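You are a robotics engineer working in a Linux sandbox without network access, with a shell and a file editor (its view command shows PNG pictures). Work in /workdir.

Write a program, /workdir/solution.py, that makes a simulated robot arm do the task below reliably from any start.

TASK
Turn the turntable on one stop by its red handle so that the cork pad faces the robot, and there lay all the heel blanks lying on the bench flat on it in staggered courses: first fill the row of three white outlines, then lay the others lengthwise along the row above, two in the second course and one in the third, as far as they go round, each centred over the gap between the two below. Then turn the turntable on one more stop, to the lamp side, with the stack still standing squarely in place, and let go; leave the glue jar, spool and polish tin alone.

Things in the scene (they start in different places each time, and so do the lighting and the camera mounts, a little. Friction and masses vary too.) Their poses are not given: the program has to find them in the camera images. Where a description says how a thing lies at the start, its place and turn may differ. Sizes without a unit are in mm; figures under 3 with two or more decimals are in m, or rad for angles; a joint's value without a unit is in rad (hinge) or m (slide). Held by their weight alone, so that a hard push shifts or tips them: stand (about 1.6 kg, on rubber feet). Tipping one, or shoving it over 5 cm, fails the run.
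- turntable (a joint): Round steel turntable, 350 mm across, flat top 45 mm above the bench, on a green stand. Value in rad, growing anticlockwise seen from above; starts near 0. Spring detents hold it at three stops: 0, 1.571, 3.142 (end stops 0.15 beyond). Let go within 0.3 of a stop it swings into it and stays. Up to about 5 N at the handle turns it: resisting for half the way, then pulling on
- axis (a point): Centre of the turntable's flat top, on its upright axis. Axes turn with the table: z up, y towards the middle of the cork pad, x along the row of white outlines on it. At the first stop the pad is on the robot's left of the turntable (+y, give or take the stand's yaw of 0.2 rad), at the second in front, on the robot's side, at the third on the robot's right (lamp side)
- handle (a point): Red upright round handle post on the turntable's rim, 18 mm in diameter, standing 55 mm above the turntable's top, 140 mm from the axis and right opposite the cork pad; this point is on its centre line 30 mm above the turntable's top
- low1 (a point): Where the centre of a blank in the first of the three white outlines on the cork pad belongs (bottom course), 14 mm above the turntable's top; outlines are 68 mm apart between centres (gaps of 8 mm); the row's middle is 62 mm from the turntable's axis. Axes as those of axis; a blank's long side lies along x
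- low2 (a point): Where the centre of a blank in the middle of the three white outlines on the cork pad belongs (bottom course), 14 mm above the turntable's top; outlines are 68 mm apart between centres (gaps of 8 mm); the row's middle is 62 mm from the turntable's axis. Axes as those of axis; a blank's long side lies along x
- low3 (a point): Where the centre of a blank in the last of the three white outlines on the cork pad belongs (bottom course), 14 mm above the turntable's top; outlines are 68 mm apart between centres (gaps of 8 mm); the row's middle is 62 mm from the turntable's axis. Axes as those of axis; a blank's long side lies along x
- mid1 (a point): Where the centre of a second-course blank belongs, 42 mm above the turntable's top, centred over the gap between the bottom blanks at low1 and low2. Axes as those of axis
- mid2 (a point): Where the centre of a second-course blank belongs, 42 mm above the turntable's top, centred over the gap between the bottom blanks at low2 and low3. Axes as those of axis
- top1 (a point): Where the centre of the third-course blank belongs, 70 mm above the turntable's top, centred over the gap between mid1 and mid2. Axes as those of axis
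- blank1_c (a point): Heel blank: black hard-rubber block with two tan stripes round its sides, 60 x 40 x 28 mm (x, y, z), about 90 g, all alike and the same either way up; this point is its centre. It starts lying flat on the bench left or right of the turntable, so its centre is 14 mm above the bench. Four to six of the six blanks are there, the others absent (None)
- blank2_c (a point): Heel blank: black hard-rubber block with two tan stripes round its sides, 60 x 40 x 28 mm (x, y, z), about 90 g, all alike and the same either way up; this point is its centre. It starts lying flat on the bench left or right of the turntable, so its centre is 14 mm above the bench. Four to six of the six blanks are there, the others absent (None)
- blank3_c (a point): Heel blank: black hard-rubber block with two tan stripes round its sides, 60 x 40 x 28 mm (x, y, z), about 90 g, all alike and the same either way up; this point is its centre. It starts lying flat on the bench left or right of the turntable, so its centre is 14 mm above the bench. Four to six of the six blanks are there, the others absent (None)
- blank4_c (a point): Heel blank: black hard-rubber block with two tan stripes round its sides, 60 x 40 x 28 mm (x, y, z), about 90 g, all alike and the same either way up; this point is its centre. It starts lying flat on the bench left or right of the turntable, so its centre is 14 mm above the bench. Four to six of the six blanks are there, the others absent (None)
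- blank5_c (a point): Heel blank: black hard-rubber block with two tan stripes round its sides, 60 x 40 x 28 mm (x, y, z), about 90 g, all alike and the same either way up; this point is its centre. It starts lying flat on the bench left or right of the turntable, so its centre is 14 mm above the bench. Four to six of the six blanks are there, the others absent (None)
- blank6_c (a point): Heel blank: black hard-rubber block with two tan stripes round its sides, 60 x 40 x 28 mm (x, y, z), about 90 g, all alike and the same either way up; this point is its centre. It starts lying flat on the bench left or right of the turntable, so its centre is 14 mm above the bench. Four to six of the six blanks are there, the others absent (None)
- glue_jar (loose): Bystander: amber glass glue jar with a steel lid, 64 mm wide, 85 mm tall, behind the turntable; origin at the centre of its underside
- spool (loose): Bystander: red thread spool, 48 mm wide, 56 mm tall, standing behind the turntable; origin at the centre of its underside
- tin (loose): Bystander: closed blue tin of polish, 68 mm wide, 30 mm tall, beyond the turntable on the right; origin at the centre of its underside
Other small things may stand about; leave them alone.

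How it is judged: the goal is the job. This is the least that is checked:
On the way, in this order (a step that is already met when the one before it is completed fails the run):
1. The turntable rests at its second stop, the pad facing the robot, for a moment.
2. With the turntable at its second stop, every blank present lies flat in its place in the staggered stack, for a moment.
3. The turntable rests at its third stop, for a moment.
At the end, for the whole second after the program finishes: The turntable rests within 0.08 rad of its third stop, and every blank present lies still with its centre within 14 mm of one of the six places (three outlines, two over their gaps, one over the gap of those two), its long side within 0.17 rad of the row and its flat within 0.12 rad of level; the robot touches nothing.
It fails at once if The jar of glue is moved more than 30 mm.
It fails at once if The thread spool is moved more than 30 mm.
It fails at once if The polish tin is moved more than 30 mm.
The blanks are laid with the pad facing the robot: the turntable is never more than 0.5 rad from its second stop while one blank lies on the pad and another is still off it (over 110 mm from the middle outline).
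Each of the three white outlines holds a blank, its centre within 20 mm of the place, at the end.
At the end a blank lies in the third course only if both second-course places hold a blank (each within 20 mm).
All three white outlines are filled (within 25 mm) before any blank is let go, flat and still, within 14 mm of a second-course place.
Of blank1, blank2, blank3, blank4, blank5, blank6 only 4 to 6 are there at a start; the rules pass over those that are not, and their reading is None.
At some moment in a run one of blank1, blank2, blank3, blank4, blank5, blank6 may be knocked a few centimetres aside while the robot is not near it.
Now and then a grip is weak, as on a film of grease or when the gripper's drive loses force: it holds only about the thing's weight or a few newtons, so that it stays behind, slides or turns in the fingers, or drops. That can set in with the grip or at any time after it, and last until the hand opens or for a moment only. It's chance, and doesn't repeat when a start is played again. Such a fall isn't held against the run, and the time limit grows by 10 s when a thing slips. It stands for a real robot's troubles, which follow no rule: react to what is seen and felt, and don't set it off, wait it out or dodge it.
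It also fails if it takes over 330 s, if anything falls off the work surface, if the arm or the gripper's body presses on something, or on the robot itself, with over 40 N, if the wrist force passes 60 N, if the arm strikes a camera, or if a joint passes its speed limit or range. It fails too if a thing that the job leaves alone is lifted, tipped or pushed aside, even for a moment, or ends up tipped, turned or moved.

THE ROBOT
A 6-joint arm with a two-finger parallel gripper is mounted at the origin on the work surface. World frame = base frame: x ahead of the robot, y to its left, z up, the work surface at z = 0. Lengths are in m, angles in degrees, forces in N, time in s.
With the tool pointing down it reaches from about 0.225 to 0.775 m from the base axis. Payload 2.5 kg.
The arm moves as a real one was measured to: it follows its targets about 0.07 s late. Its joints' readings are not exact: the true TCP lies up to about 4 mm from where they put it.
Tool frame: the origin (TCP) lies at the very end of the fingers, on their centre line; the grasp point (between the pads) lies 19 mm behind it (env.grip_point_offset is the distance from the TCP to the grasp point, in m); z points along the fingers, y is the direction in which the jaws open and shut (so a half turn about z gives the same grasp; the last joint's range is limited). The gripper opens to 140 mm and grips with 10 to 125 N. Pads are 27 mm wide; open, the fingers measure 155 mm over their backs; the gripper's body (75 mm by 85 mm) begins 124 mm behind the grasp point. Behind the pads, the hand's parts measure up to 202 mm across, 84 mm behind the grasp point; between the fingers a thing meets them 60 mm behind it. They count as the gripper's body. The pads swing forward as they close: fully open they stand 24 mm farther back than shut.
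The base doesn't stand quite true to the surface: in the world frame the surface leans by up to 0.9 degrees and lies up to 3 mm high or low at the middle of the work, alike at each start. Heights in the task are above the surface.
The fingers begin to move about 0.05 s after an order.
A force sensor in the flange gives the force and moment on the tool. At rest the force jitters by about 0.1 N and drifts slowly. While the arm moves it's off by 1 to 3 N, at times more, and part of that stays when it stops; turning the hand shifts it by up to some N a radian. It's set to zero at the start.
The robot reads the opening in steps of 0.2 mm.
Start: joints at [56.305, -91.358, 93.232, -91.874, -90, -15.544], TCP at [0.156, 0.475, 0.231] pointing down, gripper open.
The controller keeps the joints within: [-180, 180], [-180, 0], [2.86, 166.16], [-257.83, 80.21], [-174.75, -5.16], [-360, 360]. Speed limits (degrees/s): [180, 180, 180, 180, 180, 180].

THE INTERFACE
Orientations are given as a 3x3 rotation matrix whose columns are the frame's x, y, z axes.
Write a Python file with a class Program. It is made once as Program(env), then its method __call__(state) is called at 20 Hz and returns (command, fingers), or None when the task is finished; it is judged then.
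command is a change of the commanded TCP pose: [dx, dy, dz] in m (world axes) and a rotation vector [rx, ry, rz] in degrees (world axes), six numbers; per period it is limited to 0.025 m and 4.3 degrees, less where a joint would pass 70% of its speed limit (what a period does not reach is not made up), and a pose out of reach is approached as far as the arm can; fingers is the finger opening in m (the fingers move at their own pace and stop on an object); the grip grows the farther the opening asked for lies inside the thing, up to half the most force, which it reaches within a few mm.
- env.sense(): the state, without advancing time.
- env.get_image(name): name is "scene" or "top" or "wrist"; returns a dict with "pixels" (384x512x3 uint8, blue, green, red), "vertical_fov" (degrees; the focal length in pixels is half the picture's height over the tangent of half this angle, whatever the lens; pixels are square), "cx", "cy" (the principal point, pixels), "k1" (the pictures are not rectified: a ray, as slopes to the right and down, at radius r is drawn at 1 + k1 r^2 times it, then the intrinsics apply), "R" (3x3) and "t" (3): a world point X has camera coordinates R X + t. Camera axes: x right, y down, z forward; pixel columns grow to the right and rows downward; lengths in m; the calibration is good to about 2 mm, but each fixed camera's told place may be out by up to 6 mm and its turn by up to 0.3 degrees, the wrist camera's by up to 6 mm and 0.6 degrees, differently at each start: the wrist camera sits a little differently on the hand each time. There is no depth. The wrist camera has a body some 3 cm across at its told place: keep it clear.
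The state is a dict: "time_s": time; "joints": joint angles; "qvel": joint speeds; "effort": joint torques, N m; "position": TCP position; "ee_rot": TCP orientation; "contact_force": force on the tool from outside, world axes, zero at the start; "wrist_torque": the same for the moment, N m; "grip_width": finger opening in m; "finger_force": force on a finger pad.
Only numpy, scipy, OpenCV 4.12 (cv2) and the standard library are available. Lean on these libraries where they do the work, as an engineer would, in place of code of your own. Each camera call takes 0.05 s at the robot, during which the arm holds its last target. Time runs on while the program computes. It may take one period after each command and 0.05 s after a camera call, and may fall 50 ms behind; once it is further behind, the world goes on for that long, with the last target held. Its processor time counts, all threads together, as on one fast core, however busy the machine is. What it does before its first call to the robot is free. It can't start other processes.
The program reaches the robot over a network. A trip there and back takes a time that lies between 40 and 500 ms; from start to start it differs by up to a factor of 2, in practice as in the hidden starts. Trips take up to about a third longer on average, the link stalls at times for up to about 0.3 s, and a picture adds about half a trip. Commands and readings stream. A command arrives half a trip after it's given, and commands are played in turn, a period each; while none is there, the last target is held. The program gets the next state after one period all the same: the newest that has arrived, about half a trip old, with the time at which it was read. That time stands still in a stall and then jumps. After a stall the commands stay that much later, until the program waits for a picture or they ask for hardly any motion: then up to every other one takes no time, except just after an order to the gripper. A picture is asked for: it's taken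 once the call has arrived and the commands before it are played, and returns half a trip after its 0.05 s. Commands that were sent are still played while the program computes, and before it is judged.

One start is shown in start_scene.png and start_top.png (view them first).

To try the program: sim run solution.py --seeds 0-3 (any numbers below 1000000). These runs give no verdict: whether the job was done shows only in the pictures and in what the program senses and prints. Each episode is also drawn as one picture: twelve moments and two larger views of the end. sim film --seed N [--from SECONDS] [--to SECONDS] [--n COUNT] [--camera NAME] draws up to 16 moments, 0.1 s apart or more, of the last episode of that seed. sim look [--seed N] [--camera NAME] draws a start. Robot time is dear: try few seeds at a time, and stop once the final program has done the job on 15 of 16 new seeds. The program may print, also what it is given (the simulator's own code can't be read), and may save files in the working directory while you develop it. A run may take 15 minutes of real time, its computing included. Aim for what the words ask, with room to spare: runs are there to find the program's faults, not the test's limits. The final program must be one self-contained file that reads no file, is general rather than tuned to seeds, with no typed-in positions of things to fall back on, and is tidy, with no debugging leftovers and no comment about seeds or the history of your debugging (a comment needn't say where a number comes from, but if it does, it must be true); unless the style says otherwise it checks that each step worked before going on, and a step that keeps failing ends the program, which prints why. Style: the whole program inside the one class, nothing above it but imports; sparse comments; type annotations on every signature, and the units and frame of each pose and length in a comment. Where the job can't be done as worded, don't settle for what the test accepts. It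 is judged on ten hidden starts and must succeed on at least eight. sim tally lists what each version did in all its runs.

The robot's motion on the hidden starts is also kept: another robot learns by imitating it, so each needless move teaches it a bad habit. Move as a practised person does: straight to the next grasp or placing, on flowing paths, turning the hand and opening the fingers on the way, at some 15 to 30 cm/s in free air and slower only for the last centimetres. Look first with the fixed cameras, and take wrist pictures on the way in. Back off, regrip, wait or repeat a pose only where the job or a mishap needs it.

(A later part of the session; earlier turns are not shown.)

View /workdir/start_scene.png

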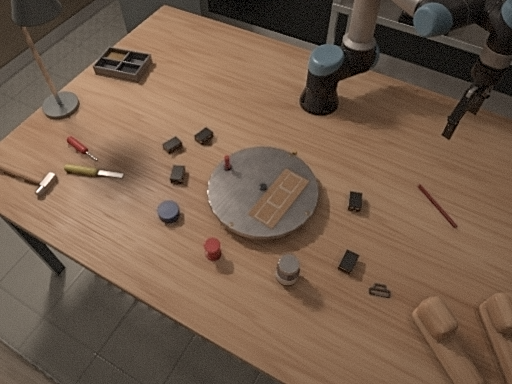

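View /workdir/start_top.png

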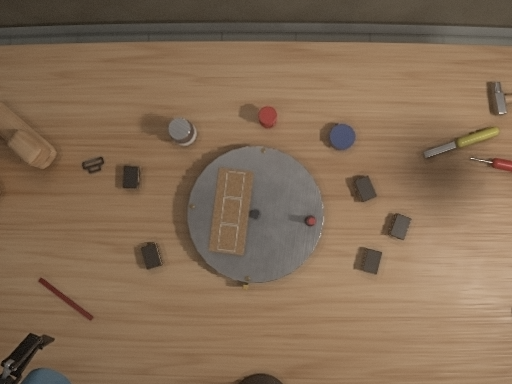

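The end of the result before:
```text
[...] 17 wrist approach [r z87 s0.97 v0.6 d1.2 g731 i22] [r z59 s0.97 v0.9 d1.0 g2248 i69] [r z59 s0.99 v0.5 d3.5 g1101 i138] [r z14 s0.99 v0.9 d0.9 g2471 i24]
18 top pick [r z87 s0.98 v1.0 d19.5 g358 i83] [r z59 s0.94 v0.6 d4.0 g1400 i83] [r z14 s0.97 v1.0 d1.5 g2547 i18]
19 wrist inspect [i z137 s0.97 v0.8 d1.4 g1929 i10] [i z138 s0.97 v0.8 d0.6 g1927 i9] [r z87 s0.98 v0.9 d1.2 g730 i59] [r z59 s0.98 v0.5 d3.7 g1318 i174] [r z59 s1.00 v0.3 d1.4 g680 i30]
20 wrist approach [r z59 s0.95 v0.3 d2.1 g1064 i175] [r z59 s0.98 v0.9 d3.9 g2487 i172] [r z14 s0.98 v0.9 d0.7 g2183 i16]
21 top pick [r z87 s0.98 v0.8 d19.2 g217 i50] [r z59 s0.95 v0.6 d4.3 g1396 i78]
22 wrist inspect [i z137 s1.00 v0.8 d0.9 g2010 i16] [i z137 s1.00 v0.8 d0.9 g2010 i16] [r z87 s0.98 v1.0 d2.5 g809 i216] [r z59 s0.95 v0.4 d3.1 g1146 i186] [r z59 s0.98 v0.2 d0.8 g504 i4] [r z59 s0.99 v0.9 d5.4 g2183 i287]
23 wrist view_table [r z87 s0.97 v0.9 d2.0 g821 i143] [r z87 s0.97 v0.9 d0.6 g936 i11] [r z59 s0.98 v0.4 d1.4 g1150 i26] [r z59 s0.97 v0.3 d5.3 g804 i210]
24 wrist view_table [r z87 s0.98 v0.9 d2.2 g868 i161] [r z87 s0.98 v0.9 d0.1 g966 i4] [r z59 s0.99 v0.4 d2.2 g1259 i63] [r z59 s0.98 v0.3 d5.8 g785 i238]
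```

```bash
cd /workdir; python3 dev/show.py 7047 "[4,6,15,22,23,24]" 1.333 e >/dev/null; cat > dev/sp.py <<'E'
import sys,pickle,numpy as np,cv2
L=pickle.load(open('dev/run_%s.pkl.log'%sys.argv[1],'rb')); t0=float(sys.argv[2]); t1=float(sys.argv[3])
t=np.array([l['time_s'] for l in L]); _,k=np.unique(t,return_index=True); L=[L[i] for i in k]; t=t[k]
P=np.array([l['position'] for l in L]); v=np.linalg.norm(np.gradient(P,t,axis=0),axis=1)
F=np.array([l['contact_force'] for l in L])
im=np.full((800,1900,3),255,np.uint8)
for y,c,o in((v*600,(0,0,255),250),(P[:,2]*1000,(255,0,0),250),(np.array([l['grip_width'] for l in L])*1500,(0,130,0),450),(np.array([l['finger_force'] for l in L])*4,(0,0,0),450),(F[:,2]*6,(200,0,200),650),(F[:,0]*6,(0,150,250),650),(F[:,1]*6,(150,150,0),650)):
    cv2.polylines(im,[np.int32(np.c_[(t-t0)/(t1-t0)*1900,o-y])],False,c,1,cv2.LINE_AA); cv2.line(im,(0,o),(1900,o),(180,180,180))
for s in range(int(t0),int(t1)): cv2.putText(im,str(s),(int((s-t0)/(t1-t0)*1900),790),0,.4,(0,0,0))
cv2.imwrite('dev/b.png',im)
print('cpu>60ms',[(round(l['time_s'],1),round(l['cpu'],2)) for l in L if l['cpu']>.06])
E
python3 dev/sp.py 7047 0 34
```

View /workdir/dev/a.png

View /workdir/dev/b.png

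```text
cpu>60ms [(0.0, 0.19), (8.8, 0.12), (10.1, 0.07), (12.0, 0.07), (15.2, 0.07), (16.3, 0.09), (22.3, 0.07), (25.8, 0.1), (29.3, 0.07), (32.5, 0.08), (36.1, 0.16), (37.8, 0.12), (38.9, 0.1), (40.5, 0.1), (44.5, 0.11), (46.0, 0.07), (48.3, 0.12), (52.0, 0.07), (56.5, 0.14)]
```

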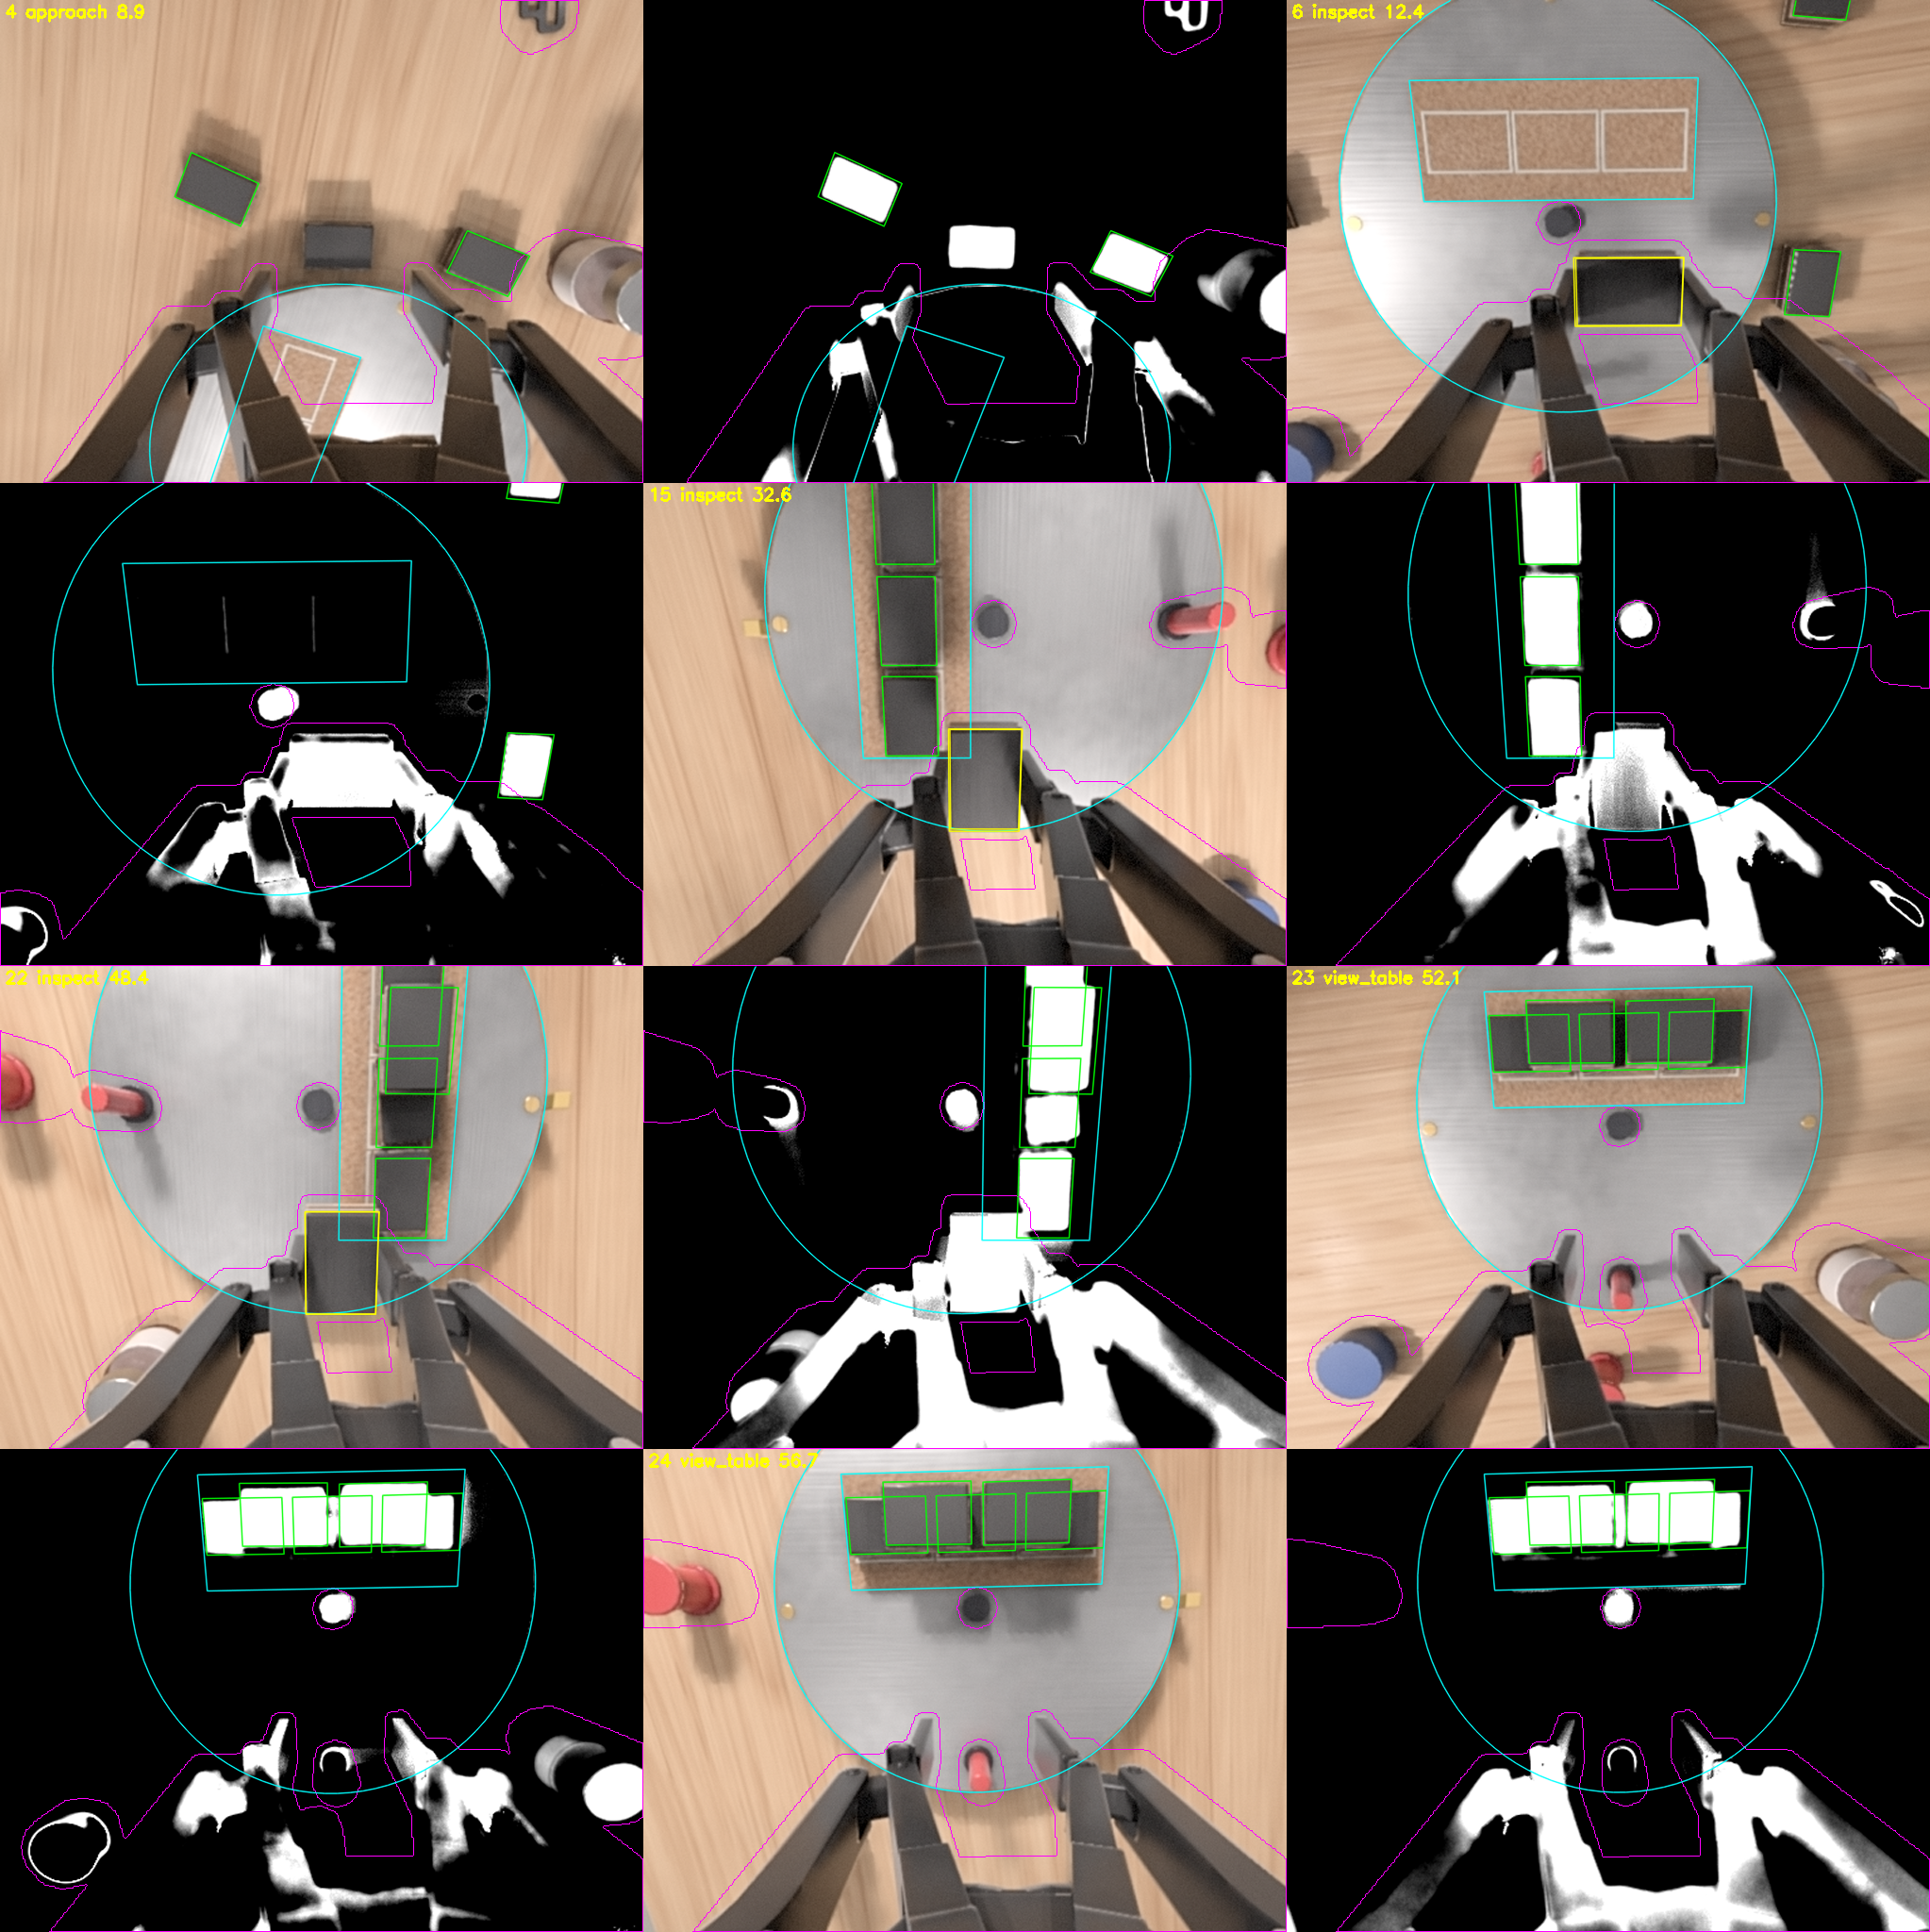

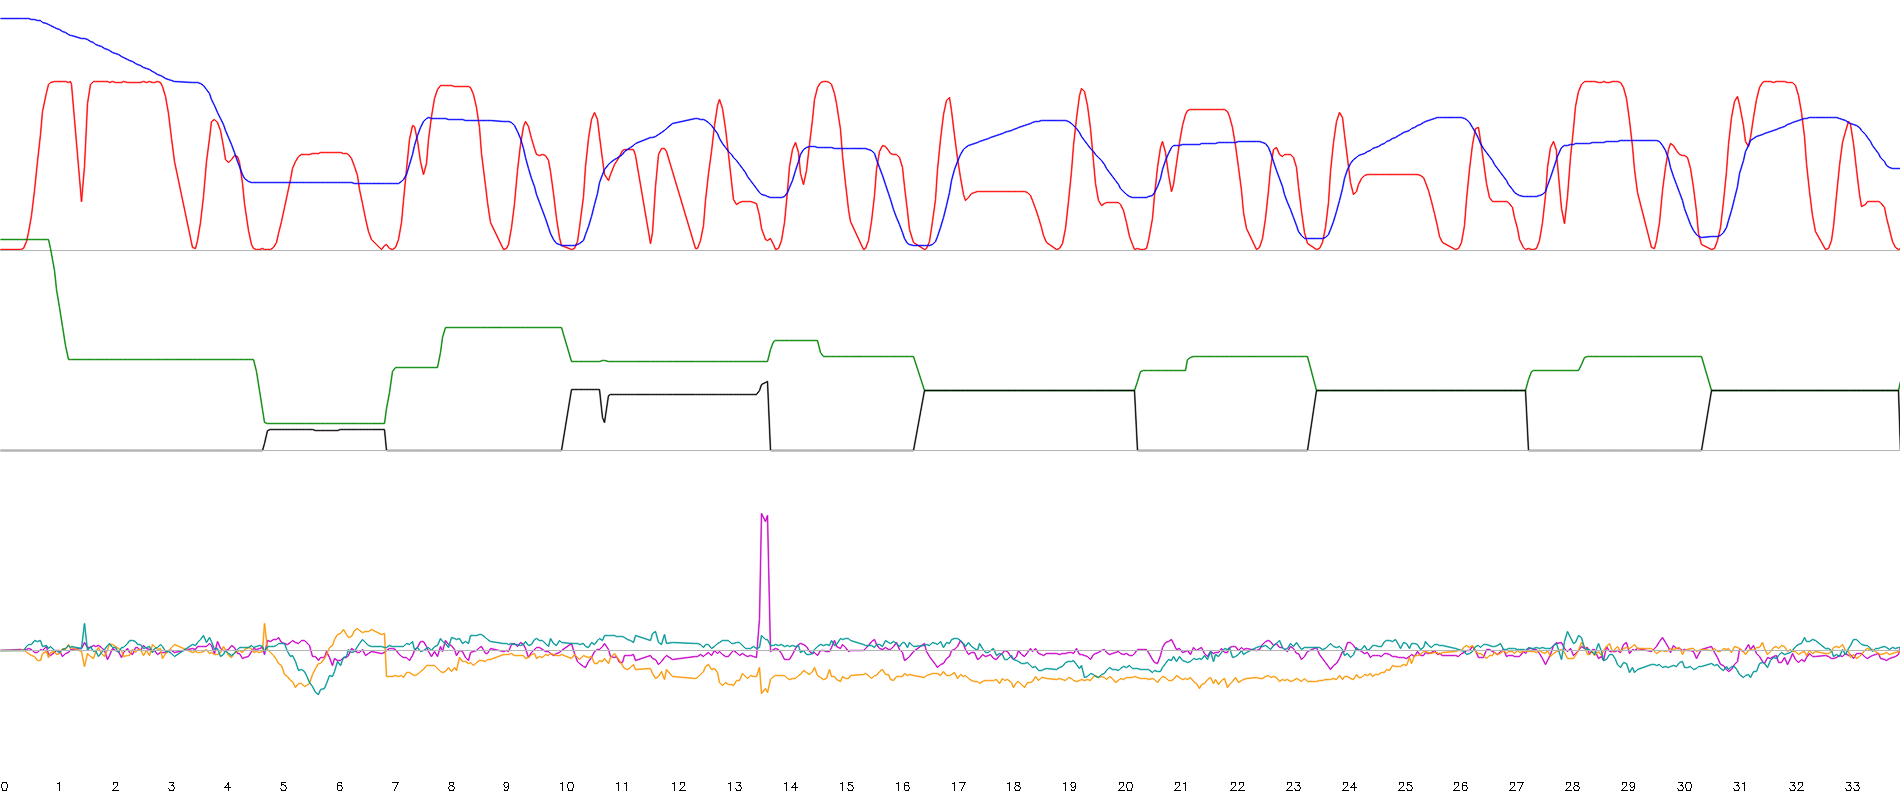

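```bash
cd /workdir; PYTHONPATH=dev python3 - <<'E'
from ed import edit
edit([
("TURN_RATE = 1.2 ","TURN_RATE = 1.33 "),
("    def mark_blanks(self, view: Record) -> None:","    def mark_blanks(self, view: Record, held: Sequence[np.ndarray] = ()) -> None:"),
("            dark = 0.5 + (0.63 - view.light",'''            # Where a blank is expected, glare on it is likelier than a shadow on the steel.
            expected = self.silhouettes(view, [self.top_face(b.pose) for b in self.blanks] + list(held))
            dark = 0.5 + (np.where(expected, 0.8, 0.63) - view.light'''),
("        self.mark_blanks(view)\n        return view","        self.mark_blanks(view, hidden)\n        return view"),
(("        square = fit.score > 0.75","        view.known &= ~self.silhouettes(view, [self.corners(view.hand @ held"),'''        square = fit.score > 0.6 and abs(seen[0, 3]) < 0.015 and abs(sag) < 0.02
        if square and sag > 0.007:
            print(f"The blank has slid {sag * 1000:.0f} mm in the fingers.")
            held.pose[:3, 3] = *seen[:2, 3], held.pose[2, 3] + sag
        elif square and fit.score > 0.8:
            held.pose = to_tool @ self.fit_blank([view], expected, self.blanks, free=(0, 1)).pose
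        # If a blank gripped afresh looks just as wrong, the picture is at fault.
        self.last_askew = not square and not self.last_askew
'''),
("0.004 if square else 0.02)\n        self.refresh([view], self.count - 1)\n        return square","0.004 if square else 0.02)\n        self.refresh([view], self.count - 1)\n        return not self.last_askew"),
("        self.count = 0\n","        self.count = 0\n        self.last_askew = False\n"),
])
E
sim run dev/rec.py --seeds 0-3
```

```text
seed 0: ran (43.77 s, 0.33 s of it while the program computed)
  peaks (forces smoothed over 0.04 s; joint_speed as a share of its limit): {'wrist_N': 8.69, 'joint_speed': 0.61}
  printed:
    /workdir/dev/run_11811.pkl
    Done: 4 blanks stacked and the turntable at its third stop.
    fix [  3.3   0.4  -0.8 -17.9] top [-4.2 -3.6  0. ]
seed 1: ran (171.39 s, 2.02 s of it while the program computed)
  peaks (forces smoothed over 0.04 s; joint_speed as a share of its limit): {'wrist_N': 28.22, 'joint_speed': 0.58}
  printed:
    /workdir/dev/run_8891.pkl
    9.2 #4 approach [[447, -359, 14]] -> [([456, -351, 30], True)] []
    The blank slipped out of the fingers.
    13.7 search 4 5
    14.6 #8 search [] -> [([495, 256, 30], True)] []
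    22.9 #12 approach [[319, 301, 14]] -> [([321, 305, 30], True)] [2]
    24.8 #13 approach [[502, 263, 30]] -> [([498, 257, 14], True)] [2]
    26.5 pick [498.2 256.9   6. ] ax 1 margin 17.0 slot None corr [ 0.1 -0.1] sure False F 17.0
    Putting the blank on the bench to take it afresh.
    35.7 pick [499.8 260.    8. ] ax 1 margin 17.0 slot None corr [-0.2  0. ] sure False F 16.7
    Putting the blank on the bench to take it afresh.
    49.6 #19 pick [[576, -274, 14]] -> [([553, -233, 14], True)] [2]
    44.8 pick [499.9 260.    8. ] ax 1 margin 17.0 slot None corr [-0.1  0. ] sure False F 18.4
    Putting the blank on the bench to take it afresh.
    62.1 pick [ 453.6 -348.6    6. ] ax 1 margin 17.0 slot None corr [-1.2 -1.7] sure False F 17.2
    Putting the blank on the bench to take it afresh.
    76.4 search 4 5
    80.0 #29 search [] -> [([468, -340, 30], False)] [0, 2]
    81.8 #30 approach [[500, 260, 16]] -> [([497, 259, 30], True)] [0, 2]
    84.0 #31 approach [[326, 303, 30]] -> [([325, 306, 14], True)] [0, 2]
    85.8 pick [325.4 305.9   6. ] ax 1 margin 17.0 slot None corr [ 0.1 -0.3] sure False F 14.5
    Putting the blank on the bench to take it afresh.
    94.9 pick [320.1 300.1   8. ] ax 1 margin 17.0 slot None corr [0.1 0.1] sure False F 17.6
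    Putting the blank on the bench to take it afresh.
    104.0 pick [320.2 300.1   8. ] ax 1 margin 17.0 slot None corr [0.2 0.1] sure False F 20.9
    Putting the blank on the bench to take it afresh.
    113.2 pick [320.2 300.1   8. ] ax 1 margin 17.0 slot None corr [0.2 0.1] sure False F 23.0
    Putting the blank on the bench to take it afresh.
    122.3 pick [320.1 300.    8. ] ax 1 margin 17.0 slot None corr [0.1 0. ] sure False F 24.2
    Putting the blank on the bench to take it afresh.
    131.4 pick [320.1 300.1   8. ] ax 1 margin 17.0 slot None corr [0.1 0.1] sure False F 24.9
    Putting the blank on the bench to take it afresh.
    140.8 pick [320.1 300.1   8. ] ax 1 margin 17.0 slot None corr [0.1 0.1] sure False F 24.9
    Putting the blank on the bench to take it afresh.
    149.8 pick [320.  300.1   8. ] ax 1 margin 17.0 slot None corr [0.  0.1] sure False F 25.2
    Putting the blank on the bench to take it afresh.
    159.0 pick [320.  300.1   8. ] ax 1 margin 17.0 slot None corr [0.  0.1] sure False F 25.1
    Putting the blank on the bench to take it afresh.
    capped
    fix [  2.8   5.   -1.4 -19.9] top [  6.4 -11.5   0. ]
seed 2: ran (55.08 s, 0.42 s of it while the program computed)
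  peaks (forces smoothed over 0.04 s; joint_speed as a share of its limit): {'wrist_N': 26.82, 'joint_speed': 0.62}
  printed:
    /workdir/dev/run_24766.pkl
    The blank slipped out of the fingers.
    33.2 search 4 5
    34.0 #16 search [] -> [([440, 290, 14], True)] [0, 1, 2]
    Done: 5 blanks stacked and the turntable at its third stop.
    fix [  4.3  -1.8  -3.  -11. ] top [-4.9 -3.5  0. ]
seed 3: ran (48.84 s, 1.49 s of it while the program computed)
  peaks (forces smoothed over 0.04 s; joint_speed as a share of its limit): {'wrist_N': 32.35, 'joint_speed': 0.58}
  printed:
    /workdir/dev/run_2568.pkl
    39.3 #18 inspect [[487, -4, 87]] -> [([479, -37, 87], False)] [0, 1, 2]
    42.2 #19 approach [[480, -39, 87]] -> [([486, -20, 87], True)] [0, 1, 2, 4]
    The blank slipped out of the fingers.
    43.5 search 4 5
    46.9 #25 search [] -> [([448, 51, 75], False)] [0, 1, 2, 4]
    Stopped: there is no room for the fingers at any remaining blank.
    fix [  0.6   1.2  -0.  -15.2] top [-1.3  1.2  0. ]
seed 0 drawn, picture: /workdir/pics/film_24_0.png
seed 1 drawn, picture: /workdir/pics/film_24_1.png
seed 2 drawn, picture: /workdir/pics/film_24_2.png
seed 3 drawn, picture: /workdir/pics/film_24_3.png
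4 run
```

```bash
cd /workdir; python3 dev/show.py 2568 "range(14,30)" | cut -c1-700;  python3 dev/show.py 2568 "[15,17,18,19,21,22,23,24,25,26]" 1 e >/dev/null; cp dev/a.png dev/b.png; python3 dev/show.py 8891 "[2,4,6,7,12,13,15,17]" 1 e | cut -c1-400
```

View /workdir/dev/a.png

View /workdir/dev/b.png

```text
14 top pick [r z59 s0.89 v1.0 d1.5 g2655 i21] [r z59 s0.82 v1.0 d1.1 g2637 i17] [r z59 s0.92 v1.0 d0.9 g2531 i11]
15 wrist inspect [i z136 s0.98 v0.8 d2.5 g2070 i68] [i z137 s0.98 v0.8 d1.9 g2066 i64] [r z59 s0.98 v0.7 d0.3 g2101 i4] [r z59 s0.97 v0.9 d2.5 g2565 i149] [r z59 s0.97 v0.9 d1.1 g2163 i31]
16 wrist approach [r z14 s0.93 v0.9 d0.2 g1855 i1]
17 top pick [r z87 s0.86 v1.0 d34.8 g804 i485] [r z59 s0.83 v1.0 d2.9 g2673 i112] [r z59 s0.81 v0.8 d20.2 g1953 i601] [r z59 s0.97 v0.6 d2.5 g1239 i40]
18 wrist inspect [i z137 s0.99 v0.8 d1.9 g2022 i15] [i z138 s0.99 v0.8 d0.7 g2019 i12] [r z87 s0.83 v0.8 d34.0 g-155 i568] [r z59 s0.94 v0.7 d1.8 g2189 i76] [r z59 s0.88 v0.9 d0.8 g2588 i26] [e z59 s0.62 v0.9 d0.3 g515 i408] [e z86 s0.59 v1.0 d3.8 g302 i417] [e z65 s0.73 v0.9 d3.3 g871 i747] [e z92 s0.70 v0.9 d2.1 g585 i655] [e z75 s0.65 v0.9 d2.5 g770 i154] [e z103 s0.63 v0.9 d1.5 g598 i88]
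19 wrist approach [r z87 s0.85 v0.9 d19.9 g-274 i411] [r z87 s0.97 v0.9 d3.7 g633 i202] [r z59 s0.95 v0.4 d1.1 g1194 i25] [r z59 s1.00 v0.3 d0.4 g689 i1]
20 top pick [r z59 s0.94 v0.3 d9.5 g751 i278]
21 wrist search 
22 top search [r z87 s0.98 v0.9 d3.8 g676 i204] [r z59 s0.80 v0.4 d1.4 g1305 i37] [r z59 s0.98 v0.5 d2.2 g1178 i39] [r z59 s0.98 v0.9 d0.3 g2372 i6] [e z59 s0.40 v0.8 d3.8 g-552 i240] [e z86 s0.38 v0.8 d3.9 g-674 i214] [e z115 s0.42 v1.0 d3.9 g-941 i179] [e z65 s0.52 v0.9 d5.2 g-87 i456] [e z92 s0.42 v0.9 d0.2 g-458 i238] [e z121 s0.39 v0.9 d0.7 g-628 i130] [e z74 s0.50 v0.9 d1.8 g-19 i60] [e z103 s0.41 v0.9 d1.2 g-233 i28] [e z131 s0.38 v0.9 d2.6 g-395 i87] [e z59 s0.91 v0.5 d3.6 g-90 i668] [e z86 s0.86 v0.9 d0.8 g-280 i746] [e z115 s0.78 v1.0 d0.3 g-500 i674] [e z65 s0.93 v0.9 d0.6 g-49 i658] [e z92 s0.93 v0.9 d0.4 g-55 i771] [e z121 s0.94 v0.9 d1.7 g-55 i863] [e z75 s0.87 v0.9 d1.4 g-91 i
23 scene search [e z58 s0.79 v1.0 d34.2 g247 i715] [e z86 s0.80 v1.0 d35.6 g265 i772] [e z64 s0.75 v1.0 d7.6 g60 i170] [e z75 s0.75 v1.0 d8.9 g162 i159]
24 wrist view_table 
25 top search [r z87 s0.85 v0.9 d1.1 g581 i145] [r z59 s0.95 v0.4 d3.1 g1175 i94] [r z59 s0.97 v0.5 d2.0 g1390 i64] [r z59 s0.98 v0.9 d0.9 g2527 i52] [e z59 s0.63 v0.5 d12.3 g345 i762] [e z86 s0.65 v0.4 d4.0 g325 i407] [e z115 s0.69 v0.5 d4.1 g264 i77] [e z65 s0.63 v0.5 d5.1 g432 i595] [e z92 s0.59 v0.4 d0.9 g438 i390] [e z121 s0.61 v0.4 d4.5 g394 i180] [e z74 s0.52 v0.4 d1.1 g442 i121] [e z103 s0.42 v0.4 d3.7 g417 i170] [e z131 s0.48 v0.4 d3.5 g337 i155] [e z59 s0.43 v0.4 d7.1 g-89 i649] [e z86 s0.47 v0.3 d8.5 g69 i761] [e z115 s0.45 v0.4 d5.8 g-158 i407] [e z65 s0.46 v0.3 d7.1 g220 i814] [e z92 s0.47 v0.3 d7.4 g258 i740] [e z121 s0.48 v0.3 d7.0 g206 i623] [e z74 s0.44 v0.4 d7.9 g227 i352] 
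2 wrist view_table 
4 wrist approach [r z14 s0.80 v0.9 d2.4 g794 i109] [r z14 s0.85 v0.9 d3.9 g1224 i144] [e z14 s0.80 v0.9 d2.3 g805 i327] [e z20 s0.85 v0.9 d2.1 g1007 i383] [e z29 s0.88 v0.9 d1.5 g1035 i243] [e z59 s0.04 v0.9 d0.2 g-2441 i9] [e z65 s0.07 v0.4 d31.1 g-826 i916] [e z75 s0.06 v0.9 d0.2 g-1251 i1]
6 top pick [r z29 s0.68 v1.0 d3.5 g1811 i86] [r z14 s0.98 v0.9 d5.5 g1999 i180] [r z14 s0.97 v1.0 d2.5 g2057 i53]
7 wrist search 
12 wrist approach [r z14 s0.79 v0.9 d5.9 g852 i445] [e z14 s0.79 v0.9 d2.2 g870 i86] [e z20 s0.79 v0.9 d1.6 g954 i82] [e z29 s0.95 v0.9 d0.6 g1159 i321]
13 wrist approach [r z29 s0.74 v0.9 d20.0 g1693 i1277] [r z29 s0.83 v0.9 d6.4 g1183 i309] [e z14 s0.97 v0.9 d0.5 g2179 i64]
15 top pick [r z59 s0.98 v0.8 d1.0 g1968 i6] [r z29 s0.67 v1.0 d3.3 g1816 i77] [r z14 s0.96 v1.0 d2.5 g2054 i55]
17 top pick [r z59 s0.98 v0.8 d0.9 g2029 i6] [r z29 s0.67 v1.0 d3.5 g1811 i84] [r z14 s0.96 v1.0 d2.4 g2058 i51]
```

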